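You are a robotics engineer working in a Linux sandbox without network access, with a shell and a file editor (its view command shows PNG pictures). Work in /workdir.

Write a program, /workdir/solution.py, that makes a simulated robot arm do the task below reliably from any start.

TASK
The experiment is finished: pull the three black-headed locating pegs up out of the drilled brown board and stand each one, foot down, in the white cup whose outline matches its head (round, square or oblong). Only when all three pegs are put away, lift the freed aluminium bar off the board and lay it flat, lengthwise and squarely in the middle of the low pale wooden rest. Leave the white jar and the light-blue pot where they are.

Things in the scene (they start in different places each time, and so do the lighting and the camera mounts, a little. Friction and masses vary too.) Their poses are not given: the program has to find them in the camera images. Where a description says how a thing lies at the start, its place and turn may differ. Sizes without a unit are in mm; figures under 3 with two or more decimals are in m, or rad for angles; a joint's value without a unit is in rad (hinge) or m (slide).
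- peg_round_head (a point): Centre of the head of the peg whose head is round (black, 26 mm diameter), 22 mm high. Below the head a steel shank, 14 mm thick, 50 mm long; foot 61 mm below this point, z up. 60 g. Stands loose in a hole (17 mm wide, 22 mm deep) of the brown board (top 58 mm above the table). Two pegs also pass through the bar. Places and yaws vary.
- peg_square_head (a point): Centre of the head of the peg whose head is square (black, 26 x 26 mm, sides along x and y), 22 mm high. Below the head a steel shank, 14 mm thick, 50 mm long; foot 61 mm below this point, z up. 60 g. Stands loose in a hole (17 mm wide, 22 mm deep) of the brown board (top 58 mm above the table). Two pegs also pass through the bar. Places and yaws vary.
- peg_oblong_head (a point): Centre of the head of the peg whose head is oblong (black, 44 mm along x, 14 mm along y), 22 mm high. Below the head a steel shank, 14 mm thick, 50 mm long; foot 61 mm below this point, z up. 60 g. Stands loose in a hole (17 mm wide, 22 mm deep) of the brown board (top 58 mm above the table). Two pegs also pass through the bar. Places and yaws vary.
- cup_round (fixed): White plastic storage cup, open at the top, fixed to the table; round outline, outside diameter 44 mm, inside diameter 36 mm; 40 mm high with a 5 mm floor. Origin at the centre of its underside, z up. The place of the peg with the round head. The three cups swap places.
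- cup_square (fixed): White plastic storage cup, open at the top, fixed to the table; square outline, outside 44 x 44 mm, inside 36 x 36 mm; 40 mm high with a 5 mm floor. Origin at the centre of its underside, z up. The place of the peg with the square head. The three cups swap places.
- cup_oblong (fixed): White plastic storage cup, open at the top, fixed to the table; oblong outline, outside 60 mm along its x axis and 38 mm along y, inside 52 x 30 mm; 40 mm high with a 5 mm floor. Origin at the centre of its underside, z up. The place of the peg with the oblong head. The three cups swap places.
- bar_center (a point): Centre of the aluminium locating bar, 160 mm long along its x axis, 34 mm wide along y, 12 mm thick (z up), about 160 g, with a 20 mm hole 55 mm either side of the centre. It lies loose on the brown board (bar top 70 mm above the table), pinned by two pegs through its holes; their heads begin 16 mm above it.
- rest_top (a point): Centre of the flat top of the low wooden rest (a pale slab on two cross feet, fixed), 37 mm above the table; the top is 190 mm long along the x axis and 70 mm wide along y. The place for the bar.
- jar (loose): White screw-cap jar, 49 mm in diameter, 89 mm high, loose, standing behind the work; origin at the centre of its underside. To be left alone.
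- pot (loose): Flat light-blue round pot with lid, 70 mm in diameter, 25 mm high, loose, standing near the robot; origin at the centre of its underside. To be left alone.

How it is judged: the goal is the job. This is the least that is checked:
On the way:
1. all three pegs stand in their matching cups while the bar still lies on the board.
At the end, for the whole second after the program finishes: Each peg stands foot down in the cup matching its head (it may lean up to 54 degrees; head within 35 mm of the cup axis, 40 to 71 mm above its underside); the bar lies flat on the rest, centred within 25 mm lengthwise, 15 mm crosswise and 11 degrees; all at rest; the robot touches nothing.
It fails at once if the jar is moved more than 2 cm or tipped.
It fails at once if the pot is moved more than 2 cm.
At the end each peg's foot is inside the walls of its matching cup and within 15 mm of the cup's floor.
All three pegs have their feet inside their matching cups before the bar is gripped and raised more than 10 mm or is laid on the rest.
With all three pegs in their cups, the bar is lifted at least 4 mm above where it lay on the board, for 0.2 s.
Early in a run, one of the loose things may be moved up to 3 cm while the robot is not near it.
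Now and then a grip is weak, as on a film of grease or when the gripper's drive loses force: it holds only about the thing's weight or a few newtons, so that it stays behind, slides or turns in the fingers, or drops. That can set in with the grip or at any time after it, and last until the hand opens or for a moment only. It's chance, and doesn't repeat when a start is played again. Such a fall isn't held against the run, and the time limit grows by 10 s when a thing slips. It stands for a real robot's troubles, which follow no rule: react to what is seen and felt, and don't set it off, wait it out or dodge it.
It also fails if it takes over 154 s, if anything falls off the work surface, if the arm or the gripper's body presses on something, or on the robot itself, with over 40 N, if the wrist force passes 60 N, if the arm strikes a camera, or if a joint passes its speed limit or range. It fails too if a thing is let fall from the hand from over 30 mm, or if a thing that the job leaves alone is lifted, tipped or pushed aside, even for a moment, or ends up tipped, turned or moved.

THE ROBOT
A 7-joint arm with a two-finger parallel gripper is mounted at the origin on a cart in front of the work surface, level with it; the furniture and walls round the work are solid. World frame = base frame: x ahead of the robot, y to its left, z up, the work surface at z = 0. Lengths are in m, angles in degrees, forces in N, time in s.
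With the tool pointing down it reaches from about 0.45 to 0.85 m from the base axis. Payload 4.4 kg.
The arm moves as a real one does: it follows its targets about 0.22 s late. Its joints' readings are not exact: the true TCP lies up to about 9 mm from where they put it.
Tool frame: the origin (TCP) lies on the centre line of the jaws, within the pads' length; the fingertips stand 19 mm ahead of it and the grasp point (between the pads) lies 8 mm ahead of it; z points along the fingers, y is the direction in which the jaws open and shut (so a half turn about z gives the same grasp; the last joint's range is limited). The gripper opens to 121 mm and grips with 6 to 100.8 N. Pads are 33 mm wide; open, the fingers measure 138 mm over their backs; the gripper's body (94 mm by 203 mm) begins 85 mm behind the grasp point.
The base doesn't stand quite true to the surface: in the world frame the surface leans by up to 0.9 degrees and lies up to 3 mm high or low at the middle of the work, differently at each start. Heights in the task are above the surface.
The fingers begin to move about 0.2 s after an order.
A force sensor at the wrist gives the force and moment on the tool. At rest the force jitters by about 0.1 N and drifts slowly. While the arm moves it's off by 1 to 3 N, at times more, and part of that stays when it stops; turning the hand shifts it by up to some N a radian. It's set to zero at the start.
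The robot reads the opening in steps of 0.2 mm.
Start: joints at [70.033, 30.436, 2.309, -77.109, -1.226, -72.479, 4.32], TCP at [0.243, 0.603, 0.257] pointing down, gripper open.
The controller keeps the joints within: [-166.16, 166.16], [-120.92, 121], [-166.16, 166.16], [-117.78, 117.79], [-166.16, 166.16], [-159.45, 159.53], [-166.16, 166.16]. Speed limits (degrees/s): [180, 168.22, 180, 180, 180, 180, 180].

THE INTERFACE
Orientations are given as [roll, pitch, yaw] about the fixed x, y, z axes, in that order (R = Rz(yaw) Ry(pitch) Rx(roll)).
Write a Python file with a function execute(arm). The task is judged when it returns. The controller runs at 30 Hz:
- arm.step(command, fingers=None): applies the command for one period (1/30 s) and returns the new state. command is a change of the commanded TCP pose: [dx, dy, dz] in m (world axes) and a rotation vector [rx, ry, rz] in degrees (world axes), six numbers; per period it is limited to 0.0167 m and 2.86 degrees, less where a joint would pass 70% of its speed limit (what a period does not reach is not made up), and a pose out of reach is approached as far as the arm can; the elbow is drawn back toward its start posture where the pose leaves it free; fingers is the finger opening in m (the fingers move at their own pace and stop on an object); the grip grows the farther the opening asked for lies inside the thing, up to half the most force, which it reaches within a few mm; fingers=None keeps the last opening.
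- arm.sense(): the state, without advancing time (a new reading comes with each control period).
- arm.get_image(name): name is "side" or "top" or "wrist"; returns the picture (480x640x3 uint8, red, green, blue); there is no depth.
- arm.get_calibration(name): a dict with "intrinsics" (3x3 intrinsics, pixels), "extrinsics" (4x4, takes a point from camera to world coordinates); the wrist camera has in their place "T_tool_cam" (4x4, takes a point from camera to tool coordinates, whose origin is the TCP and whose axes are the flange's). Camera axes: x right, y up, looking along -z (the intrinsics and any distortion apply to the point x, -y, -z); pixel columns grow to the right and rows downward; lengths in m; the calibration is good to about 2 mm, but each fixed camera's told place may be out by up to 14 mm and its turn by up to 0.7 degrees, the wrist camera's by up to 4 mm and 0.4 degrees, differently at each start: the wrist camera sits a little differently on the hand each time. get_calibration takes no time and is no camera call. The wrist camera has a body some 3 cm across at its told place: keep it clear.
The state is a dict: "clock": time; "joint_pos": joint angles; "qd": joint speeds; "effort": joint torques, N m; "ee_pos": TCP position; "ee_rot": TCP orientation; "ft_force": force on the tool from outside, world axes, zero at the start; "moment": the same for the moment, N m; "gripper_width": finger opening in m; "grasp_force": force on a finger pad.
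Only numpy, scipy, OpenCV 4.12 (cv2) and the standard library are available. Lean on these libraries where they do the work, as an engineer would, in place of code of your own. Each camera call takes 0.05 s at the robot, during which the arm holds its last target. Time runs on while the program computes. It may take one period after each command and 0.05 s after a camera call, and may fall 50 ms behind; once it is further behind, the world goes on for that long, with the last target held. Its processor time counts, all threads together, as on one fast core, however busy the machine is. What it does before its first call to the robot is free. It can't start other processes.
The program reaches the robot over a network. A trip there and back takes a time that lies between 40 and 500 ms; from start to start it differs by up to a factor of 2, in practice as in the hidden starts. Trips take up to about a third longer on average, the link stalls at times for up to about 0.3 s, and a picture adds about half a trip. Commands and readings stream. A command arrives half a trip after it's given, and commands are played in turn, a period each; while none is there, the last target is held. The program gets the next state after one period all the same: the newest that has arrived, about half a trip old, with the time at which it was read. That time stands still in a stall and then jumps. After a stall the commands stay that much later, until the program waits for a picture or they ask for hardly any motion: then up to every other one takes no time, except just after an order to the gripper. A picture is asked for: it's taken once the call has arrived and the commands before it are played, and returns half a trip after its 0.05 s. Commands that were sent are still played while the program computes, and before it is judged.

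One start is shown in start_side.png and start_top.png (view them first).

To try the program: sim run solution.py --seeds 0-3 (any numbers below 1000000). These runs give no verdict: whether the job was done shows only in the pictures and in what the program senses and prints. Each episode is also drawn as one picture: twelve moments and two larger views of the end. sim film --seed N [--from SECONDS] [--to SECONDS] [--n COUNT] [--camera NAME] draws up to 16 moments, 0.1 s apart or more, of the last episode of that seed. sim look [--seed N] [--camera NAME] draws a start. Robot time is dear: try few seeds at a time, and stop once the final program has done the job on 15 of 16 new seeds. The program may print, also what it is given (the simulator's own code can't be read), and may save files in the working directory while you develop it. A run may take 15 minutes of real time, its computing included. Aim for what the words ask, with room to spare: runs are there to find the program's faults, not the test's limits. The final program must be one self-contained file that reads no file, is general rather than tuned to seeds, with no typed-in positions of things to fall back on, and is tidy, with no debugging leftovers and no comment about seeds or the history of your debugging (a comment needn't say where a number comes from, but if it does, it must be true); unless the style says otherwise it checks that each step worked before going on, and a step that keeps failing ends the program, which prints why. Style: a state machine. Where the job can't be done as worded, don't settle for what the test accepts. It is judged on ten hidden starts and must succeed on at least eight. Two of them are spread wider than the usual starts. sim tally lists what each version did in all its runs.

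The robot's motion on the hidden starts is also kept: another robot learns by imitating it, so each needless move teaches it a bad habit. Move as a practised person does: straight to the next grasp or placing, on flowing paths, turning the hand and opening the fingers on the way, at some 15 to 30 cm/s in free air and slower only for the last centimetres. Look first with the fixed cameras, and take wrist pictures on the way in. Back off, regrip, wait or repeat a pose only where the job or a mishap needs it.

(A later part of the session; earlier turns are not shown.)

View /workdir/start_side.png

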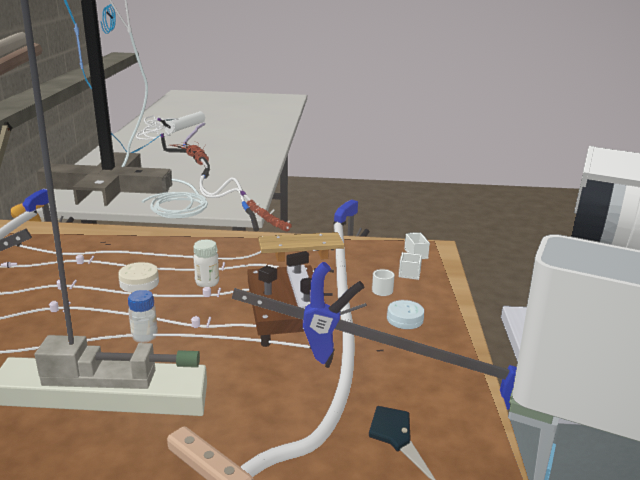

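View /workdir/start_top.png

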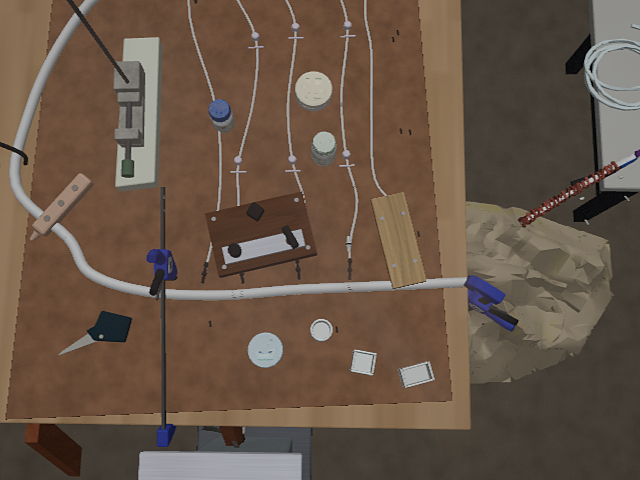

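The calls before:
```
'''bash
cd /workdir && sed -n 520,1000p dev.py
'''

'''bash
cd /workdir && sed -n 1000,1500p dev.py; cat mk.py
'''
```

```text
                guess = find_slab(view, is_white, BAR_SIZE, surface + BAR_HALF_THICK, near, 0.16)
                tries += [([guess], view, ON_SURFACE), ([guess], open_view, ANY_WAY)]
        if shape:
            attitudes = list(product((0.025, 0.06), (15, 45, 70, 105, 135), (0, 90) if shape == "oblong" else (0,)))
            tries += [(peg_guesses(picture, pixel, attitudes), open_view, ANY_WAY)
                      for pixel in dark_spots(open_view, near)]
        heights, results = self.heights(without=thing), [(thing.pose, 0.0, ANY_WAY)]
        for guesses, view, free in tries:
            frame, score = best_fit(thing, guesses, [view], free)
            body = apply(frame, thing.body())
            lowest, ground = body[:, Z].min(), heights(body)
            if free is ANY_WAY:
                supported = (body[:, Z] - ground).min() < 0.012
            else:
                supported = min(abs(lowest - self.centre[Z]), abs(lowest - np.median(ground))) < 0.013
            if supported:
                results.append((frame, score, free))
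        return max(results, key=lambda result: result[1] * (0.72 if result[2] is ANY_WAY else 1.0))

    def heights(self, without=None):
        """A function that gives the height of whatever stands under (or just beside) each point."""
        def cells(points):
            return np.rint((points[..., :2] - self.centre[:2] + self.MAP_RADIUS) / self.MAP_PITCH).astype(np.int32)

        def under(points):
            index = np.clip(cells(points), 0, len(grid) - 1)
            return grid[index[..., 1], index[..., 0]]

        grid = self.clutter + np.float32(self.centre[2])
        solids = [apply(thing.pose, part) for thing in self.things if thing is not without for part in thing.parts]
        for corners in sorted(solids, key=lambda solid: solid[:, Z].max()):
            cv2.fillConvexPoly(grid, cv2.convexHull(cells(corners)), corners[:, Z].max())
        grid = cv2.dilate(grid, None)
        return under


def clearance(heights, frames, points):
    """Least height of the points above the scene, for a pose or for each of a stack of poses."""
    placed = apply(frames, points)
    return (placed[..., Z] - heights(placed)).min(axis=-1)


# ---------------------------------------------------------------- the robot

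PERIOD = 1 / 30
EXPOSURE, ARM_LAG = 0.05, 0.22
FAR_REACH, NEAR_REACH = 0.85, 0.43
FINGERTIP = 0.019
FREE_SPEED, NEAR_SPEED, LOOK_SPEED, TOUCH_SPEED = 0.28, 0.085, 0.075, 0.02
ACCELERATION = 0.7
TURN_RADIUS = 0.21  # a turn of the hand takes as long as its arc at this radius would
BUMP_FORCE, TOUCH_FORCE, FIRM_SQUEEZE = 15.0, 2.0, 35.0
TOUCH_LEAD = 0.0022

LINKS = np.array([(0, 0, 0.287), (0, 0.0826, 0), (0, 0, 0.521), (0, -0.0704, 0),
                  (0, 0, 0.4), (0, -0.0504, 0), (0, 0, 0.3568)])
JOINT_AXES = np.array([(0, 0, 1), (0, 1, 0), (0, 0, 1), (0, -1, 0), (0, 0, 1), (0, -1, 0), (0, 0, 1)], float)
JOINT_LIMITS = np.array([166, 120, 166, 117, 166, 159, 166]) * DEG

# Gripper body, the bracket on its back, the camera and the wrist, each with a margin round it.
HAND_BODY = np.vstack([lattice((-0.05, 0.05), (-0.107, 0.107), (-0.07, -0.07)),
                       lattice((-0.05, 0.05), (-0.107, 0.107), (-0.2, -0.1), pitch=0.05),
                       lattice((-0.09, -0.06), (-0.025, 0.025), (-0.115, -0.085), pitch=0.03),
                       lattice((0.06, 0.095), (-0.04, 0.0), (-0.21, -0.17), pitch=0.02),
                       lattice((-0.07, 0.07), (-0.14, 0.14), (-0.36, -0.36), pitch=0.05)])
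BODY_EDGE = np.array([(0.0355, 0, -0.109)])  # the wrist camera sees nothing but the body below this point


def pads(opening):
    return [apply(pose((0, side * (opening / 2 + 0.0011), 0)), box(0.0305, 0.0029, -0.0393, 0.0158))
            for side in (1, -1)]


def fingers(opening):
    return [np.array([(x, side * (opening / 2 + share * thickness), z)
                      for x in (-0.0165, 0, 0.0165) for share in (0, 1)
                      for thickness, z in ((0.0085, FINGERTIP), (0.011, 0), (0.015, -0.03), (0.02, -0.06))])
            for side in (1, -1)]


def jaw_space(opening):
    """Points on the open fingers and in the space between them."""
    return np.vstack(fingers(0) + fingers(opening / 2) + fingers(opening))


def kinematics(joints):
    """Pose of the tool and the arm's Jacobian."""
    frame, origins, axes = pose(), [], []
    for link, axis, angle in zip(LINKS, JOINT_AXES, joints):
        frame = frame @ pose(link, turn(axis * angle))
        origins.append(frame[:3, 3])
        axes.append(frame[:3, :3] @ axis)
    jacobian = np.hstack([np.cross(axes, frame[:3, 3] - origins), axes]).T
    return frame @ np.diag([-1.0, -1.0, 1.0, 1.0]), jacobian


def joints_after(joints, path):
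    """Joint angles at the end of the path, or None if the arm cannot follow it.

    The elbow may seem to pass its limit a little, which the controller makes up for by swinging it.
    """
    limits = JOINT_LIMITS - np.array([8, 8, 8, -9, 8, 8, 8]) * DEG
    limits = np.maximum(limits, np.abs(joints) + 2 * DEG)
    for target in [*path[::4], path[-1], path[-1]]:
        frame, jacobian = kinematics(joints)
        error = difference(frame, target)
        jacobian[:, 2] = 0  # the elbow's swing is held as it is
        joints = joints + np.linalg.solve(jacobian.T @ jacobian + 1e-4 * np.eye(7), jacobian.T @ error)
        if np.any(np.abs(joints) > limits) or abs(joints[5]) < 12 * DEG or abs(joints[3]) < 20 * DEG:
            return None
    return joints if np.linalg.norm(error) < 0.005 else None


def pointing_down(position, yaw):
    return pose(position, turn(UP * yaw) @ np.diag([1.0, -1.0, -1.0]))


class Bump(Exception):
    """The hand met something where the way should have been free."""


class Slip(Exception):
    """The fingers no longer hold what they held."""


class Robot:
    """Smooth guarded motion, the fingers and the cameras."""

    def __init__(self, arm):
        self.arm = arm
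        self.state = arm.sense()
        self.target = self.tool
        self.speed = 0.0
        self.held_width = None
        self.picture_times = []
        calibration = arm.get_calibration("wrist")
        self.intrinsics, self.mount = calibration["intrinsics"], calibration["T_tool_cam"] @ CAMERA_AXES

    @property
    def tool(self):
        return pose(self.state["ee_pos"], Rotation.from_euler("xyz", self.state["ee_rot"], degrees=True).as_matrix())

    @property
    def joints(self):
        return self.state["joint_pos"] * DEG

    @property
    def opening(self):
        return self.state["gripper_width"]

    @property
    def force(self):
        return self.state["ft_force"]

    @property
    def squeeze(self):
        return self.state["grasp_force"]

    def fixed_picture(self, name):
        calibration = self.arm.get_calibration(name)
        asked = self.arm.sense()["clock"]
        image = self.arm.get_image(name)
        self.picture_times.append(self.arm.sense()["clock"] - asked)
        return Picture(image, calibration["intrinsics"], calibration["extrinsics"] @ CAMERA_AXES)

    def calibrate_wrist_camera(self):
        """Correct the camera's place on the hand from where it sees the finger pads."""
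        picture = self.wrist_view(self.arm.get_image("wrist"), pose(), [])
        frame, score = fit(Thing("pads", pads(self.opening), is_pad_blue, pose()), [picture], (X, Y, Z), (14, 8, 4, 2))
        dbg("pads", frame[:3, 3] * 1e3, score)  #DBG
        if score < 0.5:
            raise Failure("the wrist camera does not see the finger pads")
        self.mount = np.linalg.inv(frame) @ self.mount

    def wrist_view(self, image, tool, in_front):
        """A wrist picture in which the gripper's body and the given parts (tool frame) are masked."""
        picture = Picture(image, self.intrinsics, tool @ self.mount)
        for part in in_front:
            picture.hide(apply(tool, part))
        picture.hidden[int(picture.project(apply(tool, BODY_EDGE))[0, 1]):] = 1
        return picture

    def wrist_picture(self):
        """A picture taken without stopping, and the tool's pose at that moment.

        If the link stalled while the arm moved, that moment is in doubt and the picture is taken again.
        """
        for _ in range(3):
            before = self.arm.sense()
            image = self.arm.get_image("wrist")
            self.state = self.arm.sense()
            while self.state["clock"] < before["clock"] + EXPOSURE:
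                self.step()
            self.picture_times.append(self.state["clock"] - before["clock"])
            on_time = abs(self.picture_times[-1] - np.median(self.picture_times)) < 0.075
            if on_time or np.linalg.norm(self.state["ee_pos"] - before["ee_pos"]) < 0.006:
                break
            dbg("RETAKE", self.picture_times[-1])  #DBG
        way_back = self.picture_times[-1] / 4
        moment = max(self.state["clock"] - EXPOSURE - way_back, before["clock"])
        dbg("pic", before["clock"], self.state["clock"])  #DBG
        track = CubicHermiteSpline(*([before[key], self.state[key]] for key in ("clock", "joint_pos", "qd")))
        tool = kinematics(track(moment) * DEG)[0]
        PICS.append((self.state["clock"], image, tool, self.opening, self.mount))  #DBG
        return self.wrist_view(image, tool, fingers((before["gripper_width"] + self.opening) / 2)), tool

    def step(self, target=None, opening=None):
        change = np.zeros(6) if target is None else difference(self.target, target)
        self.state = self.arm.step(np.r_[change[:3], change[3:] / DEG], opening)
        self.target = nudged(self.target, change)
        LOG.append((self.state, self.target))  #DBG
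        if self.held_width and self.opening < self.held_width - 0.002 and self.squeeze < 1:
            self.held_width = None
            raise Slip

    def wait(self, seconds, until=lambda: False):
        self.speed = 0.0
        for _ in range(round(seconds / PERIOD)):
            if until():
                return True
            self.step()
        return until()

    def follow(self, path, speeds, end_speed=0.0, opening=lambda: None, abort=lambda: False):
        """Run along the poses, no faster at each than its speed, with bounded acceleration; False if aborted."""
        rotations = Rotation.from_matrix(path[:, :3, :3])
        lengths = 1e-6 + np.maximum(np.linalg.norm(np.diff(path[:, :3, 3], axis=0), axis=1),
                                    TURN_RADIUS * (rotations[1:] * rotations[:-1].inv()).magnitude())
        run = np.r_[0, np.cumsum(lengths)]
        caps = np.r_[self.speed, speeds[1:]]
        caps[run >= run[-1] - end_speed * ARM_LAG] = end_speed  # so that the arm itself has slowed by the end
        pace = np.sqrt((caps ** 2 + 2 * ACCELERATION * np.abs(run[:, None] - run)).min(axis=1)) + 1e-3
        times = np.r_[0, np.cumsum(2 * lengths / (pace[1:] + pace[:-1]))]
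        ticks = np.linspace(0, times[-1], int(np.ceil(times[-1] / PERIOD)) + 1)[1:]
        positions = make_interp_spline(times, path[:, :3, 3], k=1)(ticks)
        calm = self.force
        for position, rotation in zip(positions, Slerp(times, rotations)(ticks).as_matrix()):
            self.step(pose(position, rotation), opening())
            if np.linalg.norm(self.force) > np.linalg.norm(calm) + BUMP_FORCE:
                raise Bump
            if abort():
                return False
        self.speed = end_speed
        return True

    def go_straight(self, goal, speed=NEAR_SPEED):
        change = difference(self.target, goal)
        path = np.array([nudged(self.target, change * share) for share in np.linspace(0, 1, 50)])
        self.follow(path, np.full(len(path), speed))

    def slide(self, offset, speed=NEAR_SPEED):
        self.go_straight(pose(offset) @ self.target, speed)

    def snap_to(self, goal):
        """Take back, as fast as the controller allows, travel that the arm has not made yet."""
        change = difference(self.target, goal)
        count = 1 + int(max(np.linalg.norm(change[:3]) / 0.01, np.linalg.norm(change[3:]) / (2 * DEG)))
        for _ in range(count):
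            self.step(nudged(self.target, change / count))
        self.speed = 0.0

    def let_go(self, opening):
        self.held_width = None
        self.step(opening=opening)

    def touch_down(self, lowest):
        """Sink until something bears the load; False if the TCP gets to the lowest height first.

        The arm is stiff and answers late, so the target is kept close below the measured pose.
        """
        forces = [self.force[Z]]
        for count in range(round(5 / PERIOD)):
            lead = self.tool[Z, 3] - self.target[Z, 3]
            if count * PERIOD > 1.6 and lead > 2 * TOUCH_LEAD:
                self.resync()
            self.step(pose(-UP * np.clip(TOUCH_LEAD - lead, 0.00003, TOUCH_SPEED * PERIOD)) @ self.target)
            if self.force[Z] > np.median(forces) + TOUCH_FORCE + 300 * lead:  # the sensor errs more at speed
                self.step(pose(UP * min(self.tool[Z, 3] - self.target[Z, 3], 0.015)) @ self.target)
                return True
            if self.tool[Z, 3] < lowest:
                break
            forces.append(self.force[Z])
        return False

    def resync(self):
        """At rest, forget any commanded travel that the controller dropped."""
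        error = difference(self.target, self.tool)
        dbg("sync", error * 1e3)  #DBG
        if np.linalg.norm(error[:3]) > 0.002 or np.linalg.norm(error[3:]) > DEG:
            self.target = self.tool


# ---------------------------------------------------------------- planning

PATH_MARGIN = 0.012
FINGER_ROOM, RELEASE_ROOM = 0.034, 0.02


@dataclass
class Route:
    """Poses from start to goal with their speeds; the last straight stretch begins at index entry."""
    path: np.ndarray
    speeds: np.ndarray
    entry: int


def plan_route(heights, start, goal, points, loaded, lead_in=0.006):
    """Straight out of the start, along the lowest smooth arc that clears the scene, straight into the goal.

    A loaded hand leaves and arrives vertically, an empty one along its fingers.
    """
    def way_out(frame, gap):
        direction = UP if loaded else -frame[:3, Z]
        length = np.clip((gap - clearance(heights, frame, points)) / max(direction[Z], 0.5), 0.002, 0.08)
        return direction, frame[:3, 3] + direction * length

    (out, first), (back, last) = way_out(start, 0.006), way_out(goal, lead_in)
    shares, straight = np.linspace(0, 1, 48), 12
    turns = Rotation.from_rotvec(ease(shares)[:, None] * turn_between(start, goal)).as_matrix()
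    arc = np.tile(np.eye(4), (len(shares), 1, 1))
    arc[:, :3, :3] = turns @ start[:3, :3]
    everything = np.vstack([points, HAND_BODY])
    least = min(0.035, np.linalg.norm(last - first) / 4)
    climb = last[Z] - first[Z]
    in_the_open = clearance(heights, start, everything) > 0.025
    onset = (last - first) * (0.4, 0.4, 0) if in_the_open else out * least
    for bulge in np.arange(0, 0.2, 0.015):
        controls = [first, first + onset + out * (bulge + max(climb, 0)),
                    last + back * (least * (not in_the_open) + bulge + max(-climb, 0) * 0.9), last]
        arc[:, :3, 3] = BPoly(np.array(controls)[:, None], [0, 1])(shares)
        gaps = clearance(heights, arc, everything)
        aside = [np.linalg.norm(arc[:, :2, 3] - end[:2], axis=1) for end in (first, last)]
        if np.all(gaps + 0.001 >= np.minimum(np.minimum(gaps[0] + aside[0] / 3, gaps[-1] + aside[1] / 3), PATH_MARGIN)):
            break
    leave = [pose(p, start[:3, :3]) for p in np.linspace(start[:3, 3], first, straight, endpoint=False)]
    arrive = [pose(p, goal[:3, :3]) for p in np.linspace(last, goal[:3, 3], straight + 1)[1:]]
    tangents = np.gradient(arc[:, :3, 3], axis=0)
    radii = np.linalg.norm(tangents, axis=1) / (np.linalg.norm(np.gradient(unit(tangents), axis=0), axis=1) + 1e-9)
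    speeds = np.pad(np.clip(np.sqrt(1.5 * ACCELERATION * radii), NEAR_SPEED, FREE_SPEED), straight,
                    constant_values=NEAR_SPEED)
    return Route(np.array([*leave, *arc, *arrive]), speeds, straight + len(arc) - 1)


@dataclass(eq=False)
class Grasp:
    """A tool pose in the thing's frame, the thing's width there, the opening to come with, and how awkward it is."""
    frame: np.ndarray
    width: float
    opening: float
    cost: float = 0.0


def tool_pose(position, jaw, along):
    return pose(position, np.column_stack([np.cross(jaw, along), jaw, along]))


def bar_grasps(bar, room):
    """Across the middle, with the fingertips 3 mm short of its underside."""
    along = -UP * np.sign(bar.pose[Z, Z])
    position = along * (BAR_HALF_THICK - 0.003 - FINGERTIP)
    return [Grasp(tool_pose(position, (0, side, 0), along), BAR_SIZE[1], BAR_SIZE[1] + room) for side in (1, -1)]


def peg_grasps(peg, shape, heights):
    """A standing peg is taken by the head from above; a fallen one also aslant, or by the shank."""
    down = peg.pose[:3, :3].T @ -UP
    standing = down[Z] < -0.95
    sides, all_round = np.arange(4) * np.pi / 2, heading(down) + np.arange(0, 360, 30 if standing else 15) * DEG
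    head_angles = all_round if shape == "round" else sides
    holds = [(HEADS[shape], head_angles, 0.005, 0.0)]  # part, jaw directions, place along the peg, cost
    if not standing:
        holds = [(HEADS[shape], head_angles, 0.01, 0.0), (HEADS[shape], head_angles, 0.003, 0.5),
                 (HEADS[shape], head_angles, -0.012, 1.0),
                 (SHANK, all_round, -0.034, 1.5), (SHANK, all_round, -0.052, 3.0)]
    grasps = []
    for part, angles, station, cost in holds:
        for jaw in np.c_[np.cos(angles), np.sin(angles), np.zeros(len(angles))]:
            if abs(jaw @ down) > 0.4:
                continue
            width = np.ptp(part @ jaw)
            plumb = unit(down - jaw * (jaw @ down))
            to_foot = np.arctan2(np.cross(plumb, -UP) @ jaw, plumb @ -UP)
            limits = (45,) if standing else (-20, 0, 15, 25, 35, 45) if station > 0 else (-20, 0, 20)
            for slant in {np.sign(to_foot) * min(abs(to_foot), limit * DEG) for limit in limits}:
                frame = tool_pose(UP * station, jaw, turn(jaw * slant) @ plumb)
                for room in (FINGER_ROOM, RELEASE_ROOM, 0.011):
                    tips = np.vstack(fingers(width + 0.002) + fingers(width + room))
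                    lifted = pose(-down * max(0.0, 0.0025 - clearance(heights, peg.pose @ frame, tips))) @ frame
                    past_middle = (apply(lifted, tips) @ down).max() - min(station, 0) * down[Z]
                    if past_middle > (0.002 if part is SHANK or shape == "round" else (part @ down).min() + 0.008):
                        awkward = cost + abs(slant) + 3 * abs(jaw @ down) + 2 * (width > 0.03)
                        grasps.append(Grasp(lifted, width, width + room, awkward + 60 * (FINGER_ROOM - room)))
                        break
    return grasps


def bar_places(bar, rest, grasp):
    """Poses of the bar in the frame of the rest, each with a cost."""
    flip = turn((np.pi * (grasp.frame[Z, Z] > 0), 0, 0))
    return [(pose(UP * BAR_HALF_THICK, turn(UP * yaw) @ flip), 0.0) for yaw in (0, np.pi)]


def peg_places(peg, cup, grasp):
    """Poses of a peg in the frame of its cup, each with a cost.

    It is set down upright, unless the cup is very near the robot or the hand would have to lie too flat.
    """
    hand = -grasp.frame[:3, Z]
    tilt = np.arccos(min(hand[Z], 1))
    lowest_tip = apply(grasp.frame, np.vstack(fingers(grasp.width)))[:, Z].min() + PEG_FOOT + CUP_FLOOR
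    if tilt > 85 * DEG or lowest_tip < CUP_RIM + 0.006:
        return []
    lean = np.clip(tilt - 55 * DEG, 0, 15 * DEG)
    outward = cup.pose[:3, :3].T @ unit(cup.position * (1, 1, 0))
    spare_elbow = turn(np.cross(UP, outward) * max(0, NEAR_REACH - span(cup.pose, pose())) / LINKS[-1, Z] * (lean == 0))
    pivot = (CUP_RIM - CUP_FLOOR) / 2
    places = []
    for yaw in np.arange(0, 360, 15) * DEG:
        rotation = spare_elbow @ turn(UP * yaw) @ turn(unit(np.cross(hand, UP)) * lean)
        frame = pose(UP * (CUP_FLOOR + pivot), rotation) @ pose(UP * (PEG_FOOT - pivot))
        places.append((frame, 4 * tilt ** 2 + 8 * np.sign(lean) * abs(rotation[Y, Z]) * (peg.name == "oblong peg")))
    return places


def lying_places(peg, rest, grasp):
    """Poses of a fallen peg laid on the rest, where there is room to take it by the head, each with a cost."""
    up = unit(-grasp.frame[:3, Z] * (1, 1, 0))
    flat = np.array([UP, np.cross(up, UP), up])
    lowest = (np.vstack([*peg.parts, apply(grasp.frame, np.vstack(fingers(grasp.width)))]) @ up).min()
    return [(pose(rotation=turn(UP * yaw)) @ pose((0.02, 0, -lowest), flat),
             1 + unit(rest.position) @ rest.pose[:3, :3] @ turn(UP * yaw)[:, X])
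            for yaw in np.array([0, 30, 150, 180, 210, 330]) * DEG]


def plan_transfer(robot, scene, thing, home, grasps, places, most_crowding=np.inf):
    """The grasp and the pose at home that need the least turning and keep the hand clear and the home in view.

    None if the arm can make none of them.
    """
    heights = scene.heights(without=thing)
    back = unit((thing.position - home.position) * (1, 1, 0)) * 0.055 + UP * 0.06
    blank = np.zeros((480, 640, 1), np.uint8)
    options = []
    for grasp in grasps:
        pick = thing.pose @ grasp.frame
        cost = grasp.cost + np.linalg.norm(turn_between(robot.target, pick)) / 2
        cramped, choices = crowding(heights, pick), places(thing, home, grasp)
        if cramped > most_crowding or not choices:
            continue
        frames, costs = (np.array(column) for column in zip(*choices))
        puts = home.pose @ frames @ grasp.frame
        costs += cost + cramped + crowding(heights, puts)
        costs += Rotation.from_matrix(puts[:, :3, :3] @ pick[:3, :3].T).magnitude()
        load = [apply(np.linalg.inv(grasp.frame), part) for part in thing.parts]
        view = robot.wrist_view(blank, pose(), fingers(grasp.width) + load)
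        seen = view.shows(view.project(apply(np.linalg.inv(pose(back) @ puts), home.corners()))).mean(axis=1)
        costs += 4 * (1 - seen) * (home is not scene.rest)
        options += [(total, grasp, frame) for total, frame in zip(costs, frames)]
    at_pick = {}
    for total, grasp, frame in sorted(options, key=lambda option: option[0]):
        pick, put = thing.pose @ grasp.frame, home.pose @ frame @ grasp.frame
        tips = np.vstack(fingers(grasp.width))
        if grasp not in at_pick:
            at_pick[grasp] = joints_after(robot.joints, plan_route(heights, robot.tool, pick, tips, False).path)
        joints = at_pick[grasp]
        if joints is not None and joints_after(joints, plan_route(heights, pick, put, tips, True).path) is not None:
            dbg("plan", thing.name, total, grasp.width, heading(pick[:, 0]) / DEG, heading(put[:, 0]) / DEG, np.arccos(-pick[2, 2]) / DEG, np.arccos(-put[2, 2]) / DEG, crowding(heights, pick), crowding(heights, put))  #DBG
            return grasp, frame
    return None


def crowding(heights, frames):
    """Cost of the hand's body reaching into what stands around, for a pose or a stack of poses."""
    placed = apply(frames, HAND_BODY)
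    return 1.5 * np.sqrt((placed[..., Z] < heights(placed)).sum(axis=-1))


# ---------------------------------------------------------------- the job

MOST_TRIES = 8
# Feeling for the support begins this far above its measured height; each touch in a cup refines the second.
```

```text
# Feeling for the support begins this far above its measured height; each touch in a cup refines the second.
SET_DOWN_GAP, CUP_GAP = 0.005, 0.0035


class Job:
    """The state machine: each state is a method that does one step, checks it and returns the next state.

    Usual course: survey, fly_in, then (choose, reach, grip, carry, set_down, release) for each thing, withdraw.
    After a mishap: regrip, search, pull_out, line_up, give_way.
    """

    def __init__(self, arm):
        self.robot = Robot(arm)
        self.scene = None
        self.waiting = []  # shapes of the pegs not yet begun
        self.shape = self.thing = self.home = None  # the present errand; shape is None for the bar
        self.grasp = None
        self.place = self.in_hand = None  # the thing's pose in the frames of its home and of the tool
        self.tries = 0
        self.fallen = self.touched = False
        self.gap = self.learned_gap = CUP_GAP
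        self.sag = 0.0  # how much lower than thought the load may hang

    def run(self):
        state = self.survey
        while state:
            dbg("==", state.__name__, self.robot.state["clock"])  #DBG
            try:
                state = state()
            except Slip:
                print(f"The {self.thing.name} slipped out of the fingers.")
                state = self.search
            except Bump:
                print(f"The hand met something in state {state.__name__}.")
                state = self.give_way

    # The states.

    def survey(self):
        """Find everything from above, and the wrist camera's true place on the hand."""
        self.robot.calibrate_wrist_camera()
        self.scene = Scene(self.robot.fixed_picture("top"), self.robot.fixed_picture("side"))
        self.waiting = list(self.scene.pegs)
        return self.fly_in

    def fly_in(self):
        """Cross the clutter towards the board, and tie the top camera's findings to the arm with a wrist picture."""
        robot, scene = self.robot, self.scene
        start = robot.target
        way = unit((scene.bar.position - start[:3, 3]) * (1, 1, 0))
        end = np.r_[(scene.bar.position - way * 0.07)[:2], max(start[Z, 3], scene.clutter.max() + 0.05)]
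        change = difference(start, pointing_down(end, heading(way) - 10 * DEG))
        path = np.array([nudged(start, np.r_[change[:3] * share, change[3:] * ease(share)])
                         for share in np.linspace(0, 1, 80)])
        robot.follow(path, np.full(len(path), FREE_SPEED), LOOK_SPEED, lambda: 0.026 + FINGER_ROOM)
        for least_score in (0.65, 0.5, 0.4):  # a blurred picture is followed by sharper ones as the arm slows
            if scene.register(robot.wrist_picture()[0], least_score):
                return self.choose
        raise Failure("the wrist camera does not find the pegs where the top camera saw them")

    def choose(self):
        """Take the peg nearest the cups next, which clears the way for the others; the bar comes last."""
        scene = self.scene
        self.tries, self.fallen = 0, False
        if self.waiting:
            self.shape = min(self.waiting, key=lambda shape: sum(span(scene.pegs[shape].pose, cup.pose)
                                                                 for cup in scene.cups.values()))
            self.waiting.remove(self.shape)
            self.thing, self.home = scene.pegs[self.shape], scene.cups[self.shape]
        elif self.thing is not scene.bar:
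            self.shape, self.thing, self.home = None, scene.bar, scene.rest
        else:
            return self.withdraw
        return self.reach

    def reach(self):
        """Bring the open fingers round the thing, correcting the aim from a picture taken on the way in."""
        robot, scene, thing = self.robot, self.scene, self.thing
        self.count_try()
        self.gap = self.learned_gap if self.shape and not self.fallen else SET_DOWN_GAP
        self.plan()
        opening = self.grasp.opening
        jaws = jaw_space(opening if self.fallen else max(opening, robot.opening))
        route = plan_route(scene.heights(), robot.target, thing.pose @ self.grasp.frame, jaws, False, lead_in=0.022)
        look = route.entry + 3
        robot.follow(route.path[:look + 1], route.speeds[:look + 1], NEAR_SPEED,
                     lambda: opening if span(robot.target, route.path[0]) > 0.01 or self.tries > 1 else None)
        picture = self.picture_of_thing()
        frame, score = fit_nearby(self.seen_part(), picture)
        dbg("aim", difference(thing.pose, frame) * 1e3, score, thing.position)  #DBG
        NOTE.append(("aim", len(PICS) - 1, deepcopy(self.seen_part()), frame, deepcopy(scene)))  #DBG
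        if score < 0.45:
            return self.search
        if self.shape and not self.fallen and self.tries == 1:
            scene.shift(frame[:3, 3] - thing.position)
        self.relocate(frame)
        if not self.shape and not self.fallen:
            # The bar's apparent width is a second measure of its height, as good as the first.
            change = difference(thing.pose, pose(-UP * BAR_GLARE) @ fit(thing, [picture], (X, Y, Z), (3, 2))[0])
            thing.pose = nudged(thing.pose, np.clip(change / 2, -0.004, 0.004))
            dbg("barz", change[Z] * 1e3)  #DBG
        goal = thing.pose @ self.grasp.frame
        if self.fallen:
            self.finish_route(route, look, pose(UP * 0.004) @ goal, TOUCH_SPEED)
            if robot.touch_down(goal[Z, 3] + TOUCH_LEAD):
                robot.slide(UP * 0.0015)
        else:
            self.finish_route(route, look, goal)
        #HOOK_REACH  #DBG
        return self.grip

    def grip(self):
        """Close the fingers, see meanwhile how the thing sits between them, and check the hold."""
        robot, width = self.robot, self.grasp.width
        robot.step(opening=width - 0.005)
        robot.wait(0.2)
        frame, score = fit(self.seen_part(), [self.picture_of_thing()], (X, Y), (10, 4, 2))
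        dbg("close", difference(self.thing.pose, frame)[:2] * 1e3, score)  #DBG
        NOTE.append(("close", len(PICS) - 1, deepcopy(self.seen_part()), frame, deepcopy(self.scene)))  #DBG
        if score > 0.5:
            self.relocate(frame)
        firm = robot.wait(1.0, lambda: robot.squeeze > FIRM_SQUEEZE and robot.opening < width + 0.002)
        dbg("grip", firm, robot.opening * 1e3, robot.squeeze, robot.force)  #DBG
        if not firm or robot.opening < width - 0.003:
            print(f"No firm hold on the {self.thing.name}.")
            return self.regrip
        robot.held_width = robot.opening
        robot.resync()
        self.in_hand = np.linalg.inv(robot.tool) @ self.thing.pose
        dbg("inhand", self.in_hand[:3, 3] * 1e3)  #DBG
        self.in_hand[Y, 3] = self.sag = 0.0
        return self.pull_out if self.fallen else self.carry

    def pull_out(self):
        """If a fallen thing lies partly under the board or the rest, draw it out sideways by the shortest free way."""
        robot, scene, start = self.robot, self.scene, pose(UP * 0.001) @ self.robot.target
        body, tips = apply(self.in_hand, self.thing.body()), np.vstack(fingers(robot.opening))
        heights = scene.heights(without=self.thing)

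        def covered(frames):
            points = apply(frames, body)
            beneath = [apply(np.linalg.inv(slab.pose), points) for slab in (scene.board, scene.rest)]
            return np.any([(2 * np.abs(local[..., :2]) - 0.012 < size).all(axis=-1) & (local[..., Z] < -0.02)
                           for local, size in zip(beneath, (BOARD_SIZE, REST_SIZE))], axis=0)

        def trouble(change):
            frames = np.array([nudged(start, change * share) for share in np.linspace(0.1, 1, 8)])
            points, finger_points = apply(frames, body), apply(frames, tips)
            rubs = ((points[..., Z] < heights(points) - 0.008) & ~covered(frames)).sum()
            knocks = (finger_points[..., Z] < heights(finger_points) - 0.005).sum()
            return rubs + 3 * knocks + 200 * np.linalg.norm(change[:2]) + 5 * abs(change[YAW])

        if covered(start).any() and self.thing.corners()[:, Z].max() < scene.board.position[Z] - 0.008:
            changes = [np.r_[offset, 0, 0, yaw * DEG] for yaw in range(-90, 91, 15)
                       for offset in lattice((-0.048, 0.048), (-0.048, 0.048), (0, 0), pitch=0.008)
                       if abs(robot.joints[-1] - yaw * DEG) < JOINT_LIMITS[-1] - 8 * DEG]
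            ways = [change for change in changes if not covered(nudged(start, change)).any()]
            if not ways:
                raise Failure(f"the {self.thing.name} cannot be drawn out from where it fell")
            way = min(ways, key=trouble)
            dbg("pull", way, trouble(way))  #DBG
            robot.go_straight(nudged(start, way), NEAR_SPEED / 2)
        return self.carry

    def regrip(self):
        """Open the hand where it is, and close it again if the thing is still between the fingers."""
        robot, opening = self.robot, self.grasp.width + RELEASE_ROOM
        self.count_try()
        robot.let_go(opening)
        robot.wait(1.0, lambda: robot.opening > opening - 0.002)
        picture, tool = robot.wrist_picture()
        frame, score = fit(self.seen_part(), [picture], ON_SURFACE, (12, 6, 3, 2))
        dbg("regrip", difference(self.thing.pose, frame) * 1e3, score)  #DBG
        NOTE.append(("regrip", len(PICS) - 1, deepcopy(self.seen_part()), frame, deepcopy(self.scene)))  #DBG
        if score < 0.5:
            return self.search
        self.relocate(frame)
        goal = self.thing.pose @ self.grasp.frame
        goal[Z, 3] = robot.target[Z, 3]
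        if span(goal, tool) > 0.0015 or np.linalg.norm(turn_between(tool, goal)) > 5 * DEG:
            robot.go_straight(goal)
        return self.grip

    def carry(self):
        """Lift the thing clear and take it towards its home, measuring both on the way in."""
        robot, start = self.robot, self.robot.target
        route = self.route_home(self.put_pose(self.gap + self.sag))
        look_from = 0.09 if self.home is self.scene.rest else 0.033
        far = [index for index, frame in enumerate(route.path) if span(frame, route.path[-1]) > look_from]
        look = max(far, default=route.entry)

        def fading():
            #HOOK_CARRY  #DBG
            return robot.squeeze < FIRM_SQUEEZE and robot.target[Z, 3] < start[Z, 3] + 0.024 \
                and span(robot.target, start) < 0.015

        if not robot.follow(route.path[:look + 1], route.speeds[:look + 1], LOOK_SPEED, abort=fading):
            print(f"The grip on the {self.thing.name} is fading; putting it back.")
            robot.let_go(self.grasp.width + RELEASE_ROOM)
            robot.snap_to(start)
            return self.regrip
        picture, tool = robot.wrist_picture()
        if self.measure_load(picture, tool):
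            return self.line_up
        if not (self.measure_home(picture, tool, 0.72) or self.measure_home(*robot.wrist_picture())):
            return self.line_up
        self.lower(route, look)
        return self.set_down

    def line_up(self):
        """The load has shifted or its home was not seen: stand off, measure both at rest, and go in again."""
        robot = self.robot
        for aside in ((-0.06, 0), (-0.04, 0.06), (-0.04, -0.06)):
            goal = self.put_pose(0.07)
            self.travel(self.route_home(pose(turn(UP * heading(goal[:, X])) @ (*aside, 0)) @ goal))
            picture, tool = robot.wrist_picture()
            self.measure_load(picture, tool)
            if self.measure_home(picture, tool):
                self.lower(self.route_home(self.put_pose(self.gap + self.sag)), 0)
                return self.set_down
        raise Failure(f"the wrist camera does not find the {self.home.name}")

    def set_down(self):
        """Feel for the support, but not so deep that the fingertips could reach a cup's rim."""
        robot = self.robot
        self.touched = robot.touch_down(self.put_pose(-0.0015)[Z, 3])
        gap = robot.tool[Z, 3] - self.put_pose(0)[Z, 3]
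        dbg("touch", self.home.name, self.touched, self.gap * 1e3, gap * 1e3, robot.force, robot.squeeze)  #DBG
        if gap > 0.025:
            raise Bump
        if self.touched and not self.fallen:
            self.learned_gap = np.clip((self.learned_gap + 2 * gap) / 3 + 0.0005, 0.002, 0.008)
        return self.release

    def release(self):
        """Open the hand and see that the thing stays where it belongs."""
        robot, thing = self.robot, self.thing
        width = robot.opening
        thing.pose = robot.tool @ self.in_hand
        robot.let_go(width + RELEASE_ROOM)
        if not robot.wait(2.0, lambda: robot.opening > width + 0.002):
            raise Failure("the fingers do not open")
        picture, _ = robot.wrist_picture()
        frame, score = fit(thing, [picture], ON_SURFACE, (10, 5, 3))
        dbg("left", difference(thing.pose, frame) * 1e3, score)  #DBG
        NOTE.append(("left", len(PICS) - 1, deepcopy(thing), frame, deepcopy(self.scene)))  #DBG
        robot.resync()
        in_place = score > (0.35 if self.touched else 0.6) and self.is_home(frame)
        return self.choose if in_place else self.search

    def withdraw(self):
        """Lift the open hand clear of the bar."""
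        self.robot.slide(UP * 0.06, FREE_SPEED)
        print("Done: the pegs stand in their cups and the bar lies on the rest.")

    def give_way(self):
        """Back off from an unexpected contact and measure again."""
        robot = self.robot
        robot.snap_to(pose(unit(robot.force) * 0.002) @ robot.tool)
        if self.thing is None:
            raise Failure("the way to the board is blocked")
        self.count_try()
        if robot.held_width:
            robot.step(opening=self.grasp.width - 0.005)
        robot.wait(0.4)
        robot.slide(UP * 0.02)
        return self.line_up if robot.held_width else self.search

    def search(self):
        """Find a thing that is not where it should be: first where it was last seen, then all round."""
        robot, thing = self.robot, self.thing
        spot, yaw = robot.tool[:3, 3], heading(np.cross(UP, robot.target[:3, Y]))
        robot.let_go(self.grasp.width + FINGER_ROOM)
        robot.wait(0.5)
        robot.resync()
        if self.still_there(robot.wrist_picture()[0]):
            return self.choose if self.is_home(thing.pose) else self.reach
        for aside in ((0, 0), (0.12, -0.04), (-0.14, 0.08), (-0.14, -0.12), (0.25, 0.05)):
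            near = spot + turn(UP * yaw) @ (*aside, 0)
            picture = self.look_at(near, yaw, (-0.07, 0.03, 0.2))
            if self.still_there(picture) or self.find_fallen(picture, near, yaw):
                return self.choose if self.is_home(thing.pose) else self.reach
        raise Failure(f"the {thing.name} is nowhere to be seen")

    # Helpers of the states.

    def still_there(self, picture):
        """Whether a peg is about where, and just as, it was last seen."""
        frame, score = fit_nearby(self.seen_part(), self.scene.view_of(self.thing, self.thing.position[Z], picture))
        dbg("still there", score)  #DBG
        found = self.shape and score > 0.7 and picture.shows(picture.project(self.thing.corners())).mean() > 0.7
        if found:
            self.relocate(frame)
        return found

    def plan(self):
        """Choose the grasp and the placing. A peg that lies too awkwardly is first laid on the rest."""
        robot, scene, thing = self.robot, self.scene, self.thing
        if self.shape:
            grasps = peg_grasps(thing, self.shape, scene.heights(without=thing))
            ways = [(scene.cups[self.shape], peg_places, 1.6 if self.fallen else np.inf)]
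            if thing.pose[Z, Z] < 0.9:
                ways.append((scene.rest, lying_places, 4.0))
        else:
            grasps = bar_grasps(thing, RELEASE_ROOM if self.fallen else FINGER_ROOM)
            ways = [(scene.rest, bar_places, np.inf)]
        for home, places, most_crowding in ways:
            transfer = plan_transfer(robot, scene, thing, home, grasps, places, most_crowding)
            if transfer:
                self.home, (self.grasp, self.place) = home, transfer
                return
        raise Failure(f"the {thing.name} lies where the hand cannot get at it")

    def find_fallen(self, first, near, yaw):
        """If the first picture seems to show the thing near the spot, make sure with a second, closer one."""
        scene, thing = self.scene, self.thing
        frame, score, free = scene.locate(thing, self.shape, first, near)
        dbg("look1", frame[:3, 3], frame[:3, 2], score, len(free))  #DBG
        NOTE.append(("look1", len(PICS) - 1, deepcopy(thing), frame, deepcopy(self.scene)))  #DBG
        if score < 0.45:
            return False
        point = frame[:3, 3]
        if free is ON_SURFACE:
            second = self.look_at(point + 0.04 * unit(point - scene.board.position), yaw, (-0.06, 0, 0.15))
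            frame, score, free = scene.locate(thing, self.shape, second, point)
        else:
            side = np.sign((point - first.camera[:3, 3]) @ turn(UP * yaw)[:, Y])
            second = self.look_at(point, yaw, (-0.06, 0.07 * side, 0.16))
        if free is ANY_WAY:
            sight = unit(frame[:3, 3] - first.camera[:3, 3])
            guesses = [pose(sight * depth) @ frame for depth in np.linspace(-0.04, 0.04, 7)]
            frame, score = best_fit(thing, guesses, [scene.view_of(thing, np.inf, p) for p in (first, second)], free)
        dbg("look2", frame[:3, 3], frame[:3, 2], score)  #DBG
        NOTE.append(("look2", len(PICS) - 1, deepcopy(thing), frame, deepcopy(self.scene)))  #DBG
        if score > 0.5:
            thing.pose, self.fallen = frame, True
        return score > 0.5

    def look_at(self, point, yaw, stand_off):
        """Take a picture at rest with the empty hand pointing down, offset from the point along its own heading."""
        robot, heights = self.robot, self.scene.heights()
        position = point * (1, 1, 0) + turn(UP * yaw) @ stand_off
        radius = np.hypot(*position[:2])
        position[:2] *= np.clip(radius, NEAR_REACH, FAR_REACH - 0.05) / radius
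        yaw = heading(position) + np.clip(wrap(yaw - heading(position)), -145 * DEG, 145 * DEG)
        goal, jaws = pointing_down(position, yaw), jaw_space(robot.opening)
        goal[Z, 3] += max(0, 0.02 - clearance(heights, goal, np.vstack([jaws, HAND_BODY])))
        self.travel(plan_route(heights, robot.target, goal, jaws, False))
        return robot.wrist_picture()[0]

    def picture_of_thing(self):
        return self.scene.view_of(self.thing, self.thing.position[Z], self.robot.wrist_picture()[0])

    def measure_load(self, picture, tool):
        """True if the thing is seen to have slid or turned in the fingers; its place in the hand is then updated."""
        view = self.robot.wrist_view(picture.rgb, pose(), [])
        for finger in fingers(self.robot.opening + 0.003):
            view.hide(finger)
        load = replace(self.thing, pose=self.in_hand)
        # A peg that hangs straight can only slide; the bar, or a peg that was picked up lying, can also turn.
        hanging = self.shape and not self.fallen
        free, pitches = ((Z,), [0]) if hanging else ((Z, PITCH), [-45, -30, -15, 0, 15, 30, 45])
        down = tool[:3, :3].T @ -UP
        frame, score = fit(load, [view], (Z,), (4, 2))
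        trials = [replace(load, pose=nudged(self.in_hand, np.r_[down * drop, 0, pitch * DEG, 0]))
                  for drop in ((0.007, 0.014, 0.021) if self.shape else (0,)) for pitch in pitches]
        other, other_score = fit(max(trials, key=lambda trial: likeness(trial, view)), [view], free, (6, 3, 2))
        if other_score > score + (0.05 if hanging else 0.2):
            frame = other
        change = difference(self.in_hand, frame)
        dbg("load", score, other_score, change * 1e3)  #DBG
        NOTE.append(("load", len(PICS) - 1, deepcopy(load), tool @ frame, deepcopy(self.scene)))  #DBG
        if self.robot.squeeze < 1 and (max(score, other_score) < 0.15 or change[Z] > 0.03):
            raise Slip
        if abs(change[PITCH]) < 10 * DEG and (change[Z] < 0.007 or not self.shape):
            self.sag = np.clip(change[Z] - 0.002, 0, 0.005)
            return False
        print(f"The {load.name} has shifted in the fingers.")
        self.in_hand, self.sag = frame, 0.003
        return True

    def measure_home(self, picture, tool, least_score=0.55):
        """Refine the place of the cup or rest; False if it is not seen clearly and at a likely height."""
        home = self.home
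        for part in self.thing.parts:
            picture.hide(apply(tool @ self.in_hand, part))
        level, _ = fit(home, [picture], ON_SURFACE, (16, 8))
        scaled, score = fit(replace(home, pose=level), [picture], (X, Y, Z, YAW), (5, 3))
        dbg("home", difference(home.pose, scaled) * 1e3, score, scaled[:3, 3])  #DBG
        NOTE.append(("home", len(PICS) - 1, deepcopy(home), scaled, deepcopy(self.scene)))  #DBG
        if score < least_score or abs(scaled[Z, 3] - level[Z, 3]) > 0.02:
            return False
        # Its apparent size tells its height only a little better than the level of the board does.
        sight = picture.camera[:3, 3] - scaled[:3, 3]
        position = scaled[:3, 3] + sight / sight[Z] * 0.4 * (level[Z, 3] - scaled[Z, 3])
        home.pose = pose(position, (home.pose if self.shape else scaled)[:3, :3])
        return True

    def is_home(self, frame):
        """Whether the thing, at this pose, is finally put away."""
        home = self.scene.cups[self.shape] if self.shape else self.scene.rest
        local = np.linalg.inv(home.pose) @ frame
        if self.shape:
            foot = local @ (0, 0, -PEG_FOOT, 1)
            return local[Z, Z] > 0.6 and foot[Z] < 0.022 and np.all(np.abs(foot[:2]) < home.parts[0].max(axis=0)[:2])
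        return (np.all(np.abs(local[:3, 3] - UP * BAR_HALF_THICK) < (0.012, 0.007, 0.012))
                and abs(local[X, X]) > np.cos(5 * DEG) and abs(local[Z, Z]) > 0.9)

    def count_try(self):
        self.tries += 1
        if self.tries > MOST_TRIES:
            raise Failure(f"the {self.thing.name} is still not put away after {MOST_TRIES} tries")

    def seen_part(self):
        """The thing as the camera sees it: a peg in the board shows only part of its shank."""
        if self.fallen or not self.shape:
            return self.thing
        return replace(self.thing, parts=[HEADS[self.shape], SHANK_ABOVE_BOARD])

    def relocate(self, frame):
        """Take over a fitted pose, all but the meaningless spin of a standing round peg."""
        spinning = self.shape == "round" and frame[Z, Z] > 0.97
        self.thing.pose = pose(frame[:3, 3], self.thing.pose[:3, :3]) if spinning else frame

    def route_home(self, goal):
        """A route for the loaded hand. The bar's swinging ends get extra room, as loose things may have moved."""
        body = self.thing.body() * (1 if self.shape or self.fallen else (1.3, 1, 1))
        points = np.vstack([*fingers(self.robot.opening), apply(self.in_hand, body)])
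        return plan_route(self.scene.heights(without=self.thing), self.robot.target, goal, points, True, 0.016)

    def travel(self, route):
        self.robot.follow(route.path, route.speeds)
        self.robot.wait(0.35)

    def lower(self, route, index):
        """Finish the route just above the support, easing the grip so that the thing would slide rather than jam."""
        robot = self.robot
        goal, eased = self.put_pose(self.gap + self.sag), min(robot.opening, self.grasp.width - 0.0002) - 0.00018

        def opening():
            return eased if np.linalg.norm(robot.target[:3, 3] - goal[:3, 3]) < 0.016 else None

        self.finish_route(route, index, goal, TOUCH_SPEED, opening)

    def put_pose(self, gap):
        """The tool pose that holds the thing this far above its place."""
        return pose(UP * gap) @ self.home.pose @ self.place @ np.linalg.inv(self.in_hand)

    def finish_route(self, route, index, goal, end_speed=0.0, opening=lambda: None):
        """Go on along the route from the index, bending it smoothly to a corrected goal."""
        change = difference(route.path[-1], goal)
        rest = route.path[index:]
        shares = ease(np.arange(len(rest)) / max(route.entry - index, 6))
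        self.robot.follow(np.array([nudged(frame, change * share) for frame, share in zip(rest, shares)]),
                          route.speeds[index:], end_speed, opening)


def execute(arm):
    try:
        Job(arm).run()
    except Failure as failure:
        print(f"Stopped: {failure}.")
    finally:  #DBG
        dump()  #DBG
import pickle, time; from copy import deepcopy  #DBG
LOG, PICS, NOTE, TXT = [], [], [], []  #DBG
def dbg(*a): TXT.append(" ".join(x if isinstance(x, str) else np.array2string(np.asarray(x), precision=3, suppress_small=True, max_line_width=200) for x in a))  #DBG
def flat(o): return (o.name, o.parts, o.colour.__name__, o.pose) if isinstance(o, Thing) else [flat(t) for t in o.things] if isinstance(o, Scene) else o  #DBG
def dump(): n = "d/run_%d.pkl" % (time.time() * 1e3 % 1e9); pickle.dump((LOG, PICS, [[flat(x) for x in n] for n in NOTE], TXT), open(n, "wb")); print("DUMP", n)  #DBG
from ed import *
import sys
e=Ed()
# test only: ease the fingers off at a random point of one carry, to exercise the recovery
e.r("#HOOK_CARRY  #DBG","""if not DROP and len(self.waiting)+(self.shape is not None)==WHICH and span(robot.target,start)>FRAC*span(start,route.path[-1]):
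                DROP.append(1);dbg("FORCED",FRAC);robot.step(opening=robot.opening+.002)
            if DROP and len(DROP)<12:
                DROP.append(1)
            if len(DROP)>1 and len(DROP)<100 and robot.squeeze<1:
                DROP.extend([1]*100);robot.held_width=None;raise Slip""")
e.s+="import random\nDROP=[];WHICH=%s;FRAC=random.uniform(.02,.45)\n"%sys.argv[1]
e.save('drop.py')
```

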